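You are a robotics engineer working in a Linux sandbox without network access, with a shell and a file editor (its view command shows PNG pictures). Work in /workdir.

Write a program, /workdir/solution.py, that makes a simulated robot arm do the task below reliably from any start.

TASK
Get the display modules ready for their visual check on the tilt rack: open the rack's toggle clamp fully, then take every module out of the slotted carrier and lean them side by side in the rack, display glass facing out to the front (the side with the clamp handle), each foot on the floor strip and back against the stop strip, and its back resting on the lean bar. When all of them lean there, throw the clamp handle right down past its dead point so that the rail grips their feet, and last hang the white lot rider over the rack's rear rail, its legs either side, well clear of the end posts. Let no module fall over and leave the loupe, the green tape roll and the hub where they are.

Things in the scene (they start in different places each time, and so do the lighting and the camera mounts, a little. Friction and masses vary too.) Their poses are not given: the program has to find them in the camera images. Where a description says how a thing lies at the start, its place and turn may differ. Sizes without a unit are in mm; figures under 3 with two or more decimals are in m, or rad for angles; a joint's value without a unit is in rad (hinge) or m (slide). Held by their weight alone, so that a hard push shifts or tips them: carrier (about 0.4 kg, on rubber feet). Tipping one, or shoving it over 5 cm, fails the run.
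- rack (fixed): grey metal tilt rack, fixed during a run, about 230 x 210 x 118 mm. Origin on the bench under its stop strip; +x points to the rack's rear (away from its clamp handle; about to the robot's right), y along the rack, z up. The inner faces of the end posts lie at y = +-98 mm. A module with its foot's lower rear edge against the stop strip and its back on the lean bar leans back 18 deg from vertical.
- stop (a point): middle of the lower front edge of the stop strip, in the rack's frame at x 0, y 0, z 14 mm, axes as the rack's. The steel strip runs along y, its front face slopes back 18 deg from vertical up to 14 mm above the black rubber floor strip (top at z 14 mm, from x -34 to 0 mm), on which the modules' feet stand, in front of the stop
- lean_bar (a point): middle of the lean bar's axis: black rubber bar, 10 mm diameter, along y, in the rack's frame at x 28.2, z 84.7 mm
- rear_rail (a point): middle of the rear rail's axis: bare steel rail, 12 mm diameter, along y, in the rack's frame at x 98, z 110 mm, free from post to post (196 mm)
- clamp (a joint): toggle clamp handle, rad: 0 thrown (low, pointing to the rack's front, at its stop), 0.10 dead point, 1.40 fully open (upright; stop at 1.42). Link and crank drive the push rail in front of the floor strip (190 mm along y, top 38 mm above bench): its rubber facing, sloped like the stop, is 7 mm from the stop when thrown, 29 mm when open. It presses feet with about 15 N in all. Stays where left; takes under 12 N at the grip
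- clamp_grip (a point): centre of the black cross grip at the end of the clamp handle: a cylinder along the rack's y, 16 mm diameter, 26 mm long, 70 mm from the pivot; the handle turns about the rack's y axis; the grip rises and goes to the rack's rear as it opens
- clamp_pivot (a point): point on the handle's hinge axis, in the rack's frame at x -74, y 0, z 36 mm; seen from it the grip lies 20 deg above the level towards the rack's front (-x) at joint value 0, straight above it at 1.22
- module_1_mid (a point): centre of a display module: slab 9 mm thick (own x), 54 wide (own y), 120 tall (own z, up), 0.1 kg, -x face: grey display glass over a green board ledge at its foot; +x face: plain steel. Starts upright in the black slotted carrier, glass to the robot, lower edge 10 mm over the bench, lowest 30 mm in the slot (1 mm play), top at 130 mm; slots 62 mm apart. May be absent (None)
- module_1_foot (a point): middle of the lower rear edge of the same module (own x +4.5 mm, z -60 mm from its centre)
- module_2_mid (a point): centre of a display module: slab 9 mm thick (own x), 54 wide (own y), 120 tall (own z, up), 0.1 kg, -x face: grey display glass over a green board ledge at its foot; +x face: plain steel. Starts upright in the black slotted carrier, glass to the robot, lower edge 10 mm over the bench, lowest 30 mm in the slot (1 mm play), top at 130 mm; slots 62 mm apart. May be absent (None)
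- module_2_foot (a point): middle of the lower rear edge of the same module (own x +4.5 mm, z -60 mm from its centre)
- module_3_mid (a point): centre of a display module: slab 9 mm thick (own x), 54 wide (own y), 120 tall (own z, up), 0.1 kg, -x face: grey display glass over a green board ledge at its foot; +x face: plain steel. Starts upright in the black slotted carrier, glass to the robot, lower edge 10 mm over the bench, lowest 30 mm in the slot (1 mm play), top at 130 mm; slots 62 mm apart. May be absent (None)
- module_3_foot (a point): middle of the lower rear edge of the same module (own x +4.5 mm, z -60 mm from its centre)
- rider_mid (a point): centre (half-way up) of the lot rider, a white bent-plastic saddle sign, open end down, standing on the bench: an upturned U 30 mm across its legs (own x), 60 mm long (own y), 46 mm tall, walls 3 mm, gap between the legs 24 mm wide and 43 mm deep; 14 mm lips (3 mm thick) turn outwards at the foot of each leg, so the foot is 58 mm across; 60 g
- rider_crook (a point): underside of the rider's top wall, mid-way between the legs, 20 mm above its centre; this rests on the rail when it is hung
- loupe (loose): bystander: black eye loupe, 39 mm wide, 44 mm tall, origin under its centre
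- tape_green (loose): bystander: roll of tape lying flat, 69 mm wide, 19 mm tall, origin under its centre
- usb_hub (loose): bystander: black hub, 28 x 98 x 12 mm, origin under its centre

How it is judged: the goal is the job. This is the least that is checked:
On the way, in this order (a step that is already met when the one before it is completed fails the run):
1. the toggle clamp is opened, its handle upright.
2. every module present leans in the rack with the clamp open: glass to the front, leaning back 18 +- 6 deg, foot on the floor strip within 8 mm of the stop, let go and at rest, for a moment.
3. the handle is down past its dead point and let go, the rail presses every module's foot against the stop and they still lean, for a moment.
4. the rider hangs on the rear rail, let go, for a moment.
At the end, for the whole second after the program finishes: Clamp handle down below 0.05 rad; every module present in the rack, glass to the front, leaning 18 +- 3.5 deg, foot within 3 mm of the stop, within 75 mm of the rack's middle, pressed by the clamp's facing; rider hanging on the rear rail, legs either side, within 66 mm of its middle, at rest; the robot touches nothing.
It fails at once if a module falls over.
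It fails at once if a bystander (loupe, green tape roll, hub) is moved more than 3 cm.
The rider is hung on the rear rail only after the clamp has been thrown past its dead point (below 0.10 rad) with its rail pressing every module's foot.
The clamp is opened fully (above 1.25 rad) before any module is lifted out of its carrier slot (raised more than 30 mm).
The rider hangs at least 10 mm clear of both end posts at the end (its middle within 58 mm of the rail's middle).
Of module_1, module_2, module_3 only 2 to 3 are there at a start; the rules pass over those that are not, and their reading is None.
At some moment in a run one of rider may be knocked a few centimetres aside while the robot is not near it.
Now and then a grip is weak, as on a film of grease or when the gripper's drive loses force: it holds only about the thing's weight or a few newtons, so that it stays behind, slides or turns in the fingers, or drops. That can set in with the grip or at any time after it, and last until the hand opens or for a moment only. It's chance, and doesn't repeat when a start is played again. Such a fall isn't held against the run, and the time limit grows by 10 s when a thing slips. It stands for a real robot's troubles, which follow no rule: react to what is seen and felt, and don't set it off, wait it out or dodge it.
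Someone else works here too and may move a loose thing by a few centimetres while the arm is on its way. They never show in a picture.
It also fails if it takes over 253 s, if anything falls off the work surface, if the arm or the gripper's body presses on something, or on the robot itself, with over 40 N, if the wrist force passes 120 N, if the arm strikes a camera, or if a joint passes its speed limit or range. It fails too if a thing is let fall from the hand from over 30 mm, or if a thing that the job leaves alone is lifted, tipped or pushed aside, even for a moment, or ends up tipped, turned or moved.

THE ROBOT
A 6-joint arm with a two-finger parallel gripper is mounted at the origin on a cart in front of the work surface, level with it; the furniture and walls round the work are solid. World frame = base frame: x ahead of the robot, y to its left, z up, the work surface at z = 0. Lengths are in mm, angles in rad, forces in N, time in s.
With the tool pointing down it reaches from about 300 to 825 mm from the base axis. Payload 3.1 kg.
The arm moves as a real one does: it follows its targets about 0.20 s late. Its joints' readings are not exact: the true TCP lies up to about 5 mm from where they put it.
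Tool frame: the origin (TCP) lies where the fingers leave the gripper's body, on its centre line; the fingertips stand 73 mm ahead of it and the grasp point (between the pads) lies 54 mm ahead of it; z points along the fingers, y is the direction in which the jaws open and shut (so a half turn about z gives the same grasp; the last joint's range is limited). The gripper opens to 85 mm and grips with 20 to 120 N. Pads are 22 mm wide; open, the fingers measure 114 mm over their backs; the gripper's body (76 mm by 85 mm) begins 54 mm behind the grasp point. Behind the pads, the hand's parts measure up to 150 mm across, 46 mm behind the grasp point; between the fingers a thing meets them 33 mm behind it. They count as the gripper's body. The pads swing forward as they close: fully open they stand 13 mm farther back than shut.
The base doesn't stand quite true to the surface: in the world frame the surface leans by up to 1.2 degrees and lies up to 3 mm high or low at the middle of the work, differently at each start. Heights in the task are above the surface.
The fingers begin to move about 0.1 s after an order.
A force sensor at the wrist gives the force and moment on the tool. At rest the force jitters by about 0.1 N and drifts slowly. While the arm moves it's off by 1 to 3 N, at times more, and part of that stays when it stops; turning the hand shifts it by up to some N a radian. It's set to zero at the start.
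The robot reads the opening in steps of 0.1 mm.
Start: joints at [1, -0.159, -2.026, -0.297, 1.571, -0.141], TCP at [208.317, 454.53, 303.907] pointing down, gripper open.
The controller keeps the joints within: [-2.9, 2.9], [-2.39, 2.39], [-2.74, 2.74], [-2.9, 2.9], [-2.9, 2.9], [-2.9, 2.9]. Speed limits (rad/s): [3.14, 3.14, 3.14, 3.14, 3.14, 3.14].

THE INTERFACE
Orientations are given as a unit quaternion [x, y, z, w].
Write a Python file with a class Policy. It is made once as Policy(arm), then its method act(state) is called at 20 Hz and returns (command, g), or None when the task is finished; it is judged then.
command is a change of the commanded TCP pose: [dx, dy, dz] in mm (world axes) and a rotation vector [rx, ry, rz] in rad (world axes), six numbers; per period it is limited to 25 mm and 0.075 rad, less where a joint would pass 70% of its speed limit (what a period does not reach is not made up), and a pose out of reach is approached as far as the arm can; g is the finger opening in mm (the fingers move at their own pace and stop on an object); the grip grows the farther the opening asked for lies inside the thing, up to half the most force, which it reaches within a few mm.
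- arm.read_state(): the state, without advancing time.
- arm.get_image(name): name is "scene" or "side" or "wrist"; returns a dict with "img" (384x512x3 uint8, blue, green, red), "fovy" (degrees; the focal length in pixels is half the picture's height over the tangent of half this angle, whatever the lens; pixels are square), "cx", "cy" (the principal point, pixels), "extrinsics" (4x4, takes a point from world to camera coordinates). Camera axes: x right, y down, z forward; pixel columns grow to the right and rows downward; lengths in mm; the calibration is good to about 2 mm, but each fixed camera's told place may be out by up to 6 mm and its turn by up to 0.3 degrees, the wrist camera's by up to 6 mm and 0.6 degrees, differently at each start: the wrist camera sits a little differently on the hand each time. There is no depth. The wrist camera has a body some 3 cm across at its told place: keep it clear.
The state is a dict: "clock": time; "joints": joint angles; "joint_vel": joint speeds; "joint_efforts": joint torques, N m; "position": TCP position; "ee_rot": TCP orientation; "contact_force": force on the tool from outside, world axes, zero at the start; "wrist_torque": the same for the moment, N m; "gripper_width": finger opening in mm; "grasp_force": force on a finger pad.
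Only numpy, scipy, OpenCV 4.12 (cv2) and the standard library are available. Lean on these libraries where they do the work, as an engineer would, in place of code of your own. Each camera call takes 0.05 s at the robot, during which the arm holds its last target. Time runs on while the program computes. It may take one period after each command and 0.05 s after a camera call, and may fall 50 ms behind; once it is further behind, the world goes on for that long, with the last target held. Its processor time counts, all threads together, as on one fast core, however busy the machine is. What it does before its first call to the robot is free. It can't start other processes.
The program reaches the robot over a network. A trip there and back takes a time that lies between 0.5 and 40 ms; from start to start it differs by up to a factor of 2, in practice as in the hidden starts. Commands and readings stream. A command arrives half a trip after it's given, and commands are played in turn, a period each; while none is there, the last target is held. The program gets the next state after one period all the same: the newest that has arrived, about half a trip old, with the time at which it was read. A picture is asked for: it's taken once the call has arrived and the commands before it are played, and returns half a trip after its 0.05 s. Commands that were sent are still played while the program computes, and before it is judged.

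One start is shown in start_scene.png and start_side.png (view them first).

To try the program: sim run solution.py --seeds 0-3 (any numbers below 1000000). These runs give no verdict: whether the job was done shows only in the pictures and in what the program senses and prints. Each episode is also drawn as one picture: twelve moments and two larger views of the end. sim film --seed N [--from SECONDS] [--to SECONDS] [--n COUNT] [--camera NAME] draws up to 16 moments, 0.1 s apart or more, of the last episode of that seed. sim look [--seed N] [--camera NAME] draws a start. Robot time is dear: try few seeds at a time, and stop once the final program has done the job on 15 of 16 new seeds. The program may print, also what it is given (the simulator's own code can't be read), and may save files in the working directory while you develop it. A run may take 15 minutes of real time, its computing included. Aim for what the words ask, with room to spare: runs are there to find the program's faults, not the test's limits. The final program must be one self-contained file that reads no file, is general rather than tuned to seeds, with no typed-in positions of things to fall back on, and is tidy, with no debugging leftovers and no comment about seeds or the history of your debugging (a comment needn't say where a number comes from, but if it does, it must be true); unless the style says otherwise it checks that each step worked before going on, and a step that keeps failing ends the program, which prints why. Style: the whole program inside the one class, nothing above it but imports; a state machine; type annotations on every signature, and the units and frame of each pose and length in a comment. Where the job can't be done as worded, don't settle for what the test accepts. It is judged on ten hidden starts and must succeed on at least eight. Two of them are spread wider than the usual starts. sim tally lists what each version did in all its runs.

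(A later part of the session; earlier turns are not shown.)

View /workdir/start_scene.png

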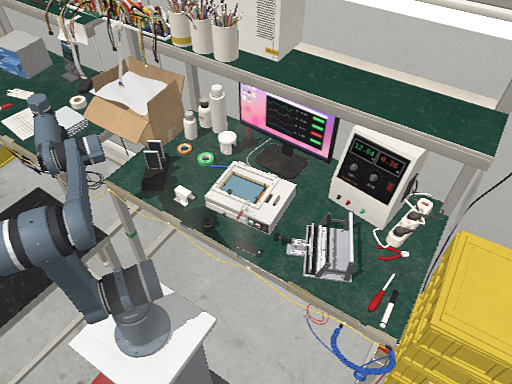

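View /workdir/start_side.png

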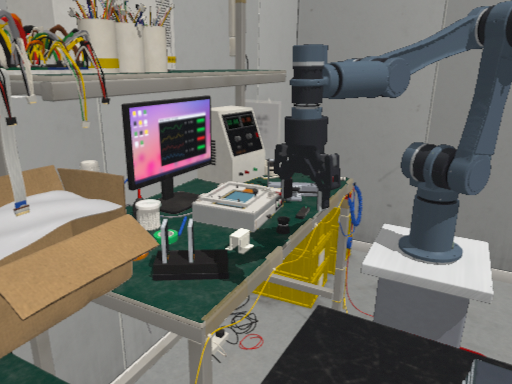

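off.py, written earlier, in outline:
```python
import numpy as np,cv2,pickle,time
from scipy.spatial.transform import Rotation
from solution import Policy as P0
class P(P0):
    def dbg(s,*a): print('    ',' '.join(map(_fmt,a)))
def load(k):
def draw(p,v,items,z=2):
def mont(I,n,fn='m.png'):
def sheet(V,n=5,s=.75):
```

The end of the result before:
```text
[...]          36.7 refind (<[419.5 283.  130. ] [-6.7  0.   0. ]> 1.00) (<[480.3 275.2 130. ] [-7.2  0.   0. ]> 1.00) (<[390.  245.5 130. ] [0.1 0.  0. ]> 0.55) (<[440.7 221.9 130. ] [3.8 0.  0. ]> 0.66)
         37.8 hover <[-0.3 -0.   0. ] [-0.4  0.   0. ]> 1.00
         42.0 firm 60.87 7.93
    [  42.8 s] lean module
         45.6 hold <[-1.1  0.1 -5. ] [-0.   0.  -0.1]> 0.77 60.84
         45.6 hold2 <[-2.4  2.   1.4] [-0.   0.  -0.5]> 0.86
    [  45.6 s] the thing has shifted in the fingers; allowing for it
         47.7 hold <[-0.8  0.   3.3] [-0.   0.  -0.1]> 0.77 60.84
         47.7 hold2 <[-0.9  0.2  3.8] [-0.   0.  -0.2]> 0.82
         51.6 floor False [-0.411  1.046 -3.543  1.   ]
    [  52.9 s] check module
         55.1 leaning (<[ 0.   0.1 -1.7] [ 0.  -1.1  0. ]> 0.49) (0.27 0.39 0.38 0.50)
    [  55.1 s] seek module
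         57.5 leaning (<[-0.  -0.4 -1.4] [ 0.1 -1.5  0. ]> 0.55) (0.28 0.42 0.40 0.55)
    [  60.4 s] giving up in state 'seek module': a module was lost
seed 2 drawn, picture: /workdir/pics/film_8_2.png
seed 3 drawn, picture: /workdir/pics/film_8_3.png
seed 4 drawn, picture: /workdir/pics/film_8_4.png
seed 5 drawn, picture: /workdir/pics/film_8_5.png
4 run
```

```bash
cd /workdir; python3 -c "
from off import *
for k in (3,4):
  p,V,S,_=load(k)
  Ri=np.linalg.inv(p.bench@p.rack)
  for _,st,g,o in S[::3]:
    if 21.3<st['clock']<(27 if k==3 else 29.3):
      p.reading=st;T=Ri@p.measured_world();G=Ri@g;c=(T@[0,0,57,1])[:3]-p.PIVOT;d=(G@[0,0,57,1])[:3]-p.PIVOT
      print('%.2f a=%.2f/%.2f r=%.1f y=%.1f'%(st['clock'],np.arctan2(c[2],-c[0])-.349,np.arctan2(d[2],-d[0])-.349,np.hypot(c[0],c[2]),c[1]),np.degrees(Rotation.from_matrix(T[:3,:3]*[1,-1,-1]).as_euler('ZYX')).round(1),(Ri[:3,:3]@st['contact_force']).round(1),Ri[:3,:3]@st['wrist_torque'],'%.1f %.0f'%(st['gripper_width'],st['grasp_force']))
p,V,S,_=load(3)
e=np.vstack([p.module_edges(),p.glass_edges()]);top=p.rack@p.pose((0,33,14),pitch=p.LEAN)@p.pose((-4.5,0,120))
i=[i for i,v in enumerate(V) if 60<v.st['clock']<63]
mont([draw(p,V[k],[(e,top)],6)[500:1200,1150:1850] for k in i]+[cv2.resize(V[3].image,None,fx=6,fy=6,interpolation=cv2.INTER_CUBIC)[1350:2050,a:a+700] for a in (850,2250)],2)
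"; sim film --seed 2 --from 21 --to 27 --n 6 --camera wrist
```

View /workdir/m.png

```text
21.42 a=0.69/0.51 r=131.2 y=7.4 [ 21.5 -23.7  -0.1] [-0.9 -2.7 -0. ] [-0.08  0.25 -0.01] 48.0 0
21.57 a=0.60/0.45 r=131.6 y=5.6 [ 14.4 -25.1   0. ] [-0.6 -3.3 -0.3] [-0.05  0.27 -0.01] 48.0 0
21.72 a=0.54/0.42 r=133.2 y=4.1 [  8.5 -26.4   0.2] [-0.9 -3.6  0.6] [-0.02  0.29  0.  ] 48.0 0
21.87 a=0.49/0.40 r=135.2 y=3.0 [  4.1 -27.4   0.5] [-0.5 -2.6  0.2] [-0.01  0.31 -0.  ] 48.0 0
22.02 a=0.46/0.40 r=136.0 y=2.0 [  1.3 -27.9   0.5] [-0.8 -2.5  0.1] [ 0.    0.3  -0.01] 48.0 0
22.17 a=0.43/0.38 r=136.3 y=0.9 [  0.2 -28.1   0.4] [-1.4 -3.   0.5] [-0.01  0.31 -0.01] 48.0 0
22.32 a=0.40/0.36 r=133.6 y=-0.1 [  0.1 -27.9  -0.1] [-1.3 -2.8 -0.1] [-0.01  0.31 -0.  ] 48.0 0
22.47 a=0.37/0.32 r=129.1 y=0.2 [  0.1 -28.   -0.1] [-1.6 -2.6  0. ] [0.03 0.33 0.  ] 48.0 0
22.62 a=0.32/0.27 r=120.4 y=-1.3 [  0.2 -27.9  -0.4] [-1.3 -2.8  0.2] [ 0.02  0.32 -0.01] 48.0 0
22.77 a=0.29/0.20 r=109.7 y=-1.3 [  0.1 -28.   -0.4] [-1.6 -3.4  0.1] [ 0.01  0.3  -0.01] 48.0 0
22.92 a=0.23/0.13 r=98.5 y=-1.4 [  0.1 -28.   -0.4] [-1.1 -2.8 -0. ] [ 0.01  0.3  -0.01] 48.0 0
23.07 a=0.17/0.07 r=88.1 y=-1.4 [  0.1 -28.   -0.4] [-1.7 -2.9 -0.4] [0.03 0.3  0.01] 48.0 0
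23.22 a=0.11/0.04 r=79.6 y=-1.0 [  0.1 -28.   -0.3] [-1.3 -2.3 -0. ] [ 0.02  0.3  -0.  ] 48.0 0
23.37 a=0.07/0.04 r=73.7 y=-0.5 [  0.  -28.   -0.1] [-1.6 -2.6  0.2] [ 0.02  0.3  -0.01] 48.0 0
23.52 a=0.05/0.04 r=71.0 y=-0.3 [ -0.  -28.1  -0.1] [-1.4 -2.9  0.1] [0.01 0.3  0.  ] 48.0 0
23.67 a=0.04/0.04 r=70.2 y=-0.1 [ -0.  -28.1  -0. ] [-1.5 -2.8  0.1] [ 0.02  0.3  -0.01] 48.0 0
23.82 a=0.04/0.04 r=70.0 y=-0.0 [ -0.  -28.1   0. ] [-1.3 -2.8  0.1] [ 0.02  0.29 -0.02] 40.9 0
23.97 a=0.05/0.04 r=69.9 y=-0.8 [ -0.2 -28.3  -0.1] [-11.9 -11.7   7.1] [-1.24  1.29 -0.69] 24.2 58
24.12 a=0.05/0.04 r=69.9 y=-0.8 [ -0.2 -28.2  -0.1] [-13.6 -12.7   7.2] [-1.61  1.64 -0.91] 24.2 58
24.27 a=0.05/0.05 r=69.9 y=-0.8 [ -0.2 -28.2  -0.1] [-13.8 -12.7   7.1] [-1.64  1.66 -0.93] 24.2 58
24.42 a=0.05/0.06 r=69.9 y=-0.8 [ -0.2 -28.2  -0. ] [-13.6 -13.1   7.4] [-1.67  1.65 -0.96] 24.2 58
24.57 a=0.04/0.09 r=69.8 y=-0.8 [ -0.2 -27.9  -0.1] [-14.5 -11.6  11.7] [-1.43  1.39 -0.84] 24.2 59
24.72 a=0.05/0.12 r=69.9 y=-0.9 [ -0.1 -27.1  -0.1] [-10.4  -9.    7.6] [-0.98  1.   -0.59] 24.2 58
24.87 a=0.05/0.16 r=69.9 y=-0.9 [ -0.1 -25.8  -0.1] [-9.4 -8.6  5.3] [-0.96  0.95 -0.55] 24.2 58
25.02 a=0.08/0.20 r=69.9 y=-0.9 [ -0.1 -24.3  -0.1] [-11.2  -9.3   5.8] [-1.11  1.16 -0.59] 24.2 58
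25.17 a=0.11/0.25 r=69.9 y=-0.8 [ -0.1 -22.6  -0.1] [-12.7 -10.1   6.7] [-1.27  1.44 -0.64] 24.2 59
25.32 a=0.15/0.31 r=69.9 y=-0.8 [ -0.  -20.5  -0.1] [-14.7 -11.9   7.6] [-1.5   1.81 -0.69] 24.2 59
25.47 a=0.19/0.37 r=69.8 y=-0.7 [ -0.  -18.2  -0.2] [-17.9 -13.7  10. ] [-1.82  2.31 -0.74] 24.2 59
25.62 a=0.24/0.44 r=69.8 y=-0.7 [  0.  -15.6  -0.2] [-21.8 -15.9  13.1] [-2.3   2.95 -0.79] 24.2 59
25.77 a=0.30/0.51 r=69.8 y=-0.5 [  0.1 -12.8  -0.2] [-26.1 -18.9  17.4] [-2.92  3.79 -0.84] 24.2 60
25.92 a=0.36/0.58 r=69.7 y=-0.4 [ 0.1 -9.9 -0.2] [-31.3 -22.9  22.3] [-3.73  4.84 -0.84] 24.2 60
26.07 a=0.43/0.66 r=69.7 y=-0.2 [ 0.1 -6.7 -0.2] [-37.4 -28.4  29.9] [-4.69  6.03 -0.78] 24.2 61
26.22 a=0.50/0.74 r=69.7 y=-0.1 [ 0.1 -3.6 -0.2] [-42.3 -33.   36.6] [-5.63  7.24 -0.57] 24.2 61
26.37 a=0.59/0.74 r=69.7 y=0.1 [ 0.1 -0.4 -0.2] [-44.4 -36.4  42.2] [-6.36  8.24 -0.24] 24.2 62
26.52 a=0.77/0.74 r=68.1 y=-2.7 [-0.1  1.  -0.1] [ 0.3 -1.9  1.4] [ 0.07 -0.15 -0.01] 38.7 0
26.67 a=0.75/0.74 r=68.4 y=-2.0 [-0.1  1.9 -0.1] [-1.  -2.4  0.3] [ 0.02 -0.04 -0.01] 48.0 0
26.82 a=0.71/0.76 r=69.8 y=1.1 [0.2 2.4 0.1] [-0.5 -3.   0.5] [ 0.   -0.08 -0.01] 48.0 0
26.97 a=0.71/0.84 r=69.6 y=0.5 [ 0.2  2.3 -0.2] [-1.  -2.8 -0.1] [ 0.04 -0.04 -0.  ] 48.0 0
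21.44 a=0.59/0.46 r=132.2 y=8.7 [ 16.5 -24.9   0.3] [-4.5  4.1 -1.2] [ 0.05  0.44 -0.  ] 48.0 0
21.59 a=0.53/0.42 r=134.9 y=7.5 [ 10.2 -26.4   0.6] [-4.5  3.7 -0.5] [0.08 0.44 0.01] 48.0 0
21.74 a=0.47/0.39 r=136.3 y=5.7 [  5.4 -27.3   0.7] [-4.8  4.  -1.9] [0.1  0.47 0.  ] 48.0 0
21.89 a=0.43/0.39 r=137.1 y=4.4 [  2.3 -27.9   0.6] [-4.5  4.5 -1.5] [ 0.14  0.47 -0.  ] 48.0 0
22.04 a=0.41/0.38 r=137.1 y=2.8 [  0.7 -28.2   0.4] [-4.7  5.  -1.5] [ 0.15  0.48 -0.  ] 48.0 0
22.19 a=0.40/0.36 r=136.2 y=1.4 [  0.1 -28.4   0.3] [-4.3  5.3 -0.9] [0.17 0.44 0.01] 48.0 0
22.34 a=0.37/0.33 r=132.1 y=1.3 [  0.2 -28.4   0.1] [-4.2  5.1 -1.2] [ 0.16  0.46 -0.  ] 48.0 0
22.49 a=0.33/0.28 r=124.3 y=0.6 [  0.2 -28.4  -0.1] [-4.8  5.1 -1.2] [0.17 0.47 0.  ] 48.0 0
22.64 a=0.29/0.22 r=112.7 y=-1.6 [  0.2 -28.4  -0.4] [-4.5  4.8 -1.6] [0.15 0.49 0.01] 48.0 0
22.79 a=0.24/0.15 r=101.3 y=-1.5 [  0.1 -28.5  -0.3] [-4.7  4.2 -1. ] [0.16 0.47 0.01] 48.0 0
22.94 a=0.18/0.08 r=90.5 y=-1.5 [  0.1 -28.4  -0.3] [-3.8  4.9 -1.8] [ 0.16  0.46 -0.  ] 48.0 0
23.09 a=0.12/0.04 r=81.3 y=-0.9 [  0.1 -28.5  -0.2] [-4.3  4.4 -1.5] [0.16 0.47 0.  ] 48.0 0
23.24 a=0.07/0.03 r=74.7 y=-0.4 [  0.  -28.5  -0.1] [-4.4  4.7 -1.3] [ 0.16  0.47 -0.01] 48.0 0
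23.39 a=0.04/0.03 r=71.0 y=-0.5 [ -0.1 -28.5  -0. ] [-4.1  4.7 -1.6] [ 0.15  0.46 -0.  ] 48.0 0
23.54 a=0.04/0.03 r=69.7 y=-0.6 [ -0.1 -28.5   0. ] [-4.2  4.6 -1.5] [0.15 0.46 0.01] 48.0 0
23.69 a=0.04/0.03 r=69.7 y=-0.4 [ -0.1 -28.5   0. ] [-4.3  4.6 -1.4] [ 0.17  0.47 -0.01] 46.5 0
23.84 a=0.03/0.03 r=69.6 y=-0.5 [ -0.1 -28.5   0. ] [-11.8  -1.    5.4] [-0.84  1.05 -0.6 ] 25.0 35
23.99 a=0.04/0.03 r=69.8 y=-0.5 [ -0.1 -28.6  -0. ] [-8.9 -1.1  1.8] [-0.77  0.94 -0.56] 24.2 59
24.14 a=0.04/0.03 r=69.8 y=-0.5 [ -0.1 -28.6  -0. ] [-8.8 -1.1  2.1] [-0.75  0.9  -0.55] 24.2 59
24.29 a=0.04/0.05 r=69.8 y=-0.5 [ -0.1 -28.6  -0. ] [-8.7 -1.1  2.1] [-0.75  0.88 -0.55] 24.2 59
24.44 a=0.04/0.07 r=69.7 y=-0.5 [ -0.  -28.6  -0.1] [-8.6  0.3  5.2] [-0.45  0.57 -0.4 ] 24.2 59
24.59 a=0.04/0.10 r=69.7 y=-0.5 [ -0.  -27.9  -0.2] [-8.3 -0.   3.6] [-0.52  0.58 -0.44] 24.2 59
24.74 a=0.04/0.13 r=69.7 y=-0.6 [ -0.  -26.8  -0.2] [-6.5  1.6  0.5] [-0.27  0.46 -0.3 ] 24.2 59
24.89 a=0.08/0.18 r=69.7 y=-0.5 [  0.  -25.3  -0.2] [-6.9  0.4  0.1] [-0.47  0.68 -0.4 ] 24.2 59
25.04 a=0.12/0.23 r=69.7 y=-0.5 [ -0.  -23.5  -0.1] [-7.3 -0.4 -0.3] [-0.68  0.86 -0.45] 24.2 59
25.19 a=0.16/0.28 r=69.7 y=-0.5 [ -0.  -21.5  -0.1] [-8.3 -0.6 -0. ] [-0.76  0.95 -0.44] 24.2 59
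25.34 a=0.20/0.34 r=69.7 y=-0.5 [ -0.  -19.2  -0.1] [-8.9 -1.2 -0.1] [-0.91  1.06 -0.46] 24.2 59
25.49 a=0.25/0.41 r=69.7 y=-0.4 [  0.  -16.6  -0. ] [-10.1  -2.7   0.9] [-1.07  1.3  -0.48] 24.2 59
25.64 a=0.30/0.48 r=69.7 y=-0.4 [  0.  -13.9  -0.1] [-11.1  -3.2   1.3] [-1.25  1.49 -0.48] 24.2 59
25.79 a=0.36/0.55 r=69.7 y=-0.3 [  0.1 -10.9  -0.1] [-12.4  -5.1   2.7] [-1.55  1.72 -0.49] 24.2 59
25.94 a=0.42/0.63 r=69.7 y=-0.2 [ 0.1 -7.8 -0.2] [-13.7  -7.1   4.6] [-1.98  2.07 -0.49] 24.2 59
26.09 a=0.49/0.71 r=69.7 y=-0.1 [ 0.2 -4.7 -0.3] [-15.8  -9.5   6.8] [-2.35  2.47 -0.45] 24.2 59
26.24 a=0.55/0.78 r=69.7 y=0.1 [ 0.3 -1.6 -0.5] [-17.9 -12.    8.8] [-2.75  2.88 -0.41] 24.2 59
26.39 a=0.63/0.86 r=69.7 y=0.1 [ 0.4  1.8 -0.5] [-17.9 -12.7   8.1] [-2.84  3.06 -0.24] 24.2 59
26.54 a=0.72/0.94 r=70.0 y=-0.2 [ 0.2  5.2 -0.3] [-10.4  -3.2  -4.7] [-1.2   1.71 -0.13] 24.0 59
26.69 a=0.79/1.01 r=70.1 y=-0.0 [ 0.2  8.7 -0.2] [-12.9  -4.9  -1. ] [-1.67  2.3   0.03] 24.0 59
26.84 a=0.87/1.08 r=70.0 y=-0.0 [ 0.2 11.8 -0.3] [-13.7  -6.    0.7] [-1.82  2.45 -0.02] 24.0 60
26.99 a=0.94/1.15 r=69.8 y=0.2 [ 1.  14.8 -0.3] [-11.8  -6.4  -0. ] [-1.6   1.74  1.06] 24.0 59
27.14 a=1.04/1.21 r=69.6 y=-0.2 [-0.2 18.1 -0. ] [-10.8   0.1  -3.1] [-0.82  1.35 -0.41] 24.0 60
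27.29 a=1.10/1.26 r=69.6 y=-0.1 [-0.1 20.8 -0.2] [-11.9  -2.1   0.4] [-1.22  1.79 -0.29] 24.0 60
27.44 a=1.15/1.31 r=69.3 y=0.3 [ 1.  23.2 -0.2] [-7.6 -2.4 -3.4] [-0.67  0.59  1.28] 24.0 59
27.59 a=1.22/1.36 r=69.0 y=-0.2 [-0.1 25.6 -0.4] [-5.7  4.5 -8.2] [-0.05 -0.33 -0.97] 23.9 59
27.74 a=1.28/1.39 r=69.1 y=-0.2 [-0.2 27.9 -0.2] [-6.8  4.1 -4.8] [-0.28  0.15 -0.83] 23.9 59
27.89 a=1.32/1.42 r=69.1 y=-0.1 [-0.1 29.6 -0.4] [-7.5  2.  -2.7] [-0.63  0.39 -0.69] 23.9 60
28.04 a=1.35/1.44 r=69.2 y=-0.1 [-0.2 31.1 -0.4] [-8.   1.6 -2.3] [-0.7   0.55 -0.6 ] 23.9 60
28.19 a=1.38/1.46 r=69.2 y=-0.1 [-0.2 32.3 -0.4] [-8.5  1.3 -1.5] [-0.75  0.69 -0.57] 23.9 60
28.34 a=1.40/1.46 r=69.3 y=-0.0 [-0.2 33.1 -0.4] [-8.1  1.1 -0.7] [-0.81  0.78 -0.54] 23.9 60
28.49 a=1.41/1.46 r=69.3 y=-0.0 [-0.2 33.6 -0.4] [-8.5  1.  -0.6] [-0.83  0.81 -0.51] 23.9 60
28.64 a=1.41/1.46 r=69.3 y=-0.0 [-0.2 33.8 -0.4] [-8.5  0.9 -0.4] [-0.83  0.82 -0.51] 23.9 60
28.79 a=1.41/1.46 r=69.3 y=-0.0 [-0.2 33.8 -0.4] [-8.5  1.  -0.6] [-0.83  0.81 -0.5 ] 23.9 60
28.94 a=1.41/1.46 r=69.2 y=0.0 [ 0.2 33.8 -0.3] [-2.2  1.5  2. ] [-0.28  0.02  0.05] 25.3 9
29.09 a=1.44/1.46 r=71.9 y=1.0 [ 0.2 33.6  0. ] [-2.5  4.7  1.4] [ 0.08 -0.3  -0.14] 46.8 0
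29.24 a=1.45/1.46 r=70.9 y=-0.0 [ 0.  33.7 -0. ] [-2.1  4.7  1. ] [ 0.1  -0.31 -0.13] 48.0 0
picture: /workdir/pics/part_0_2.png
```

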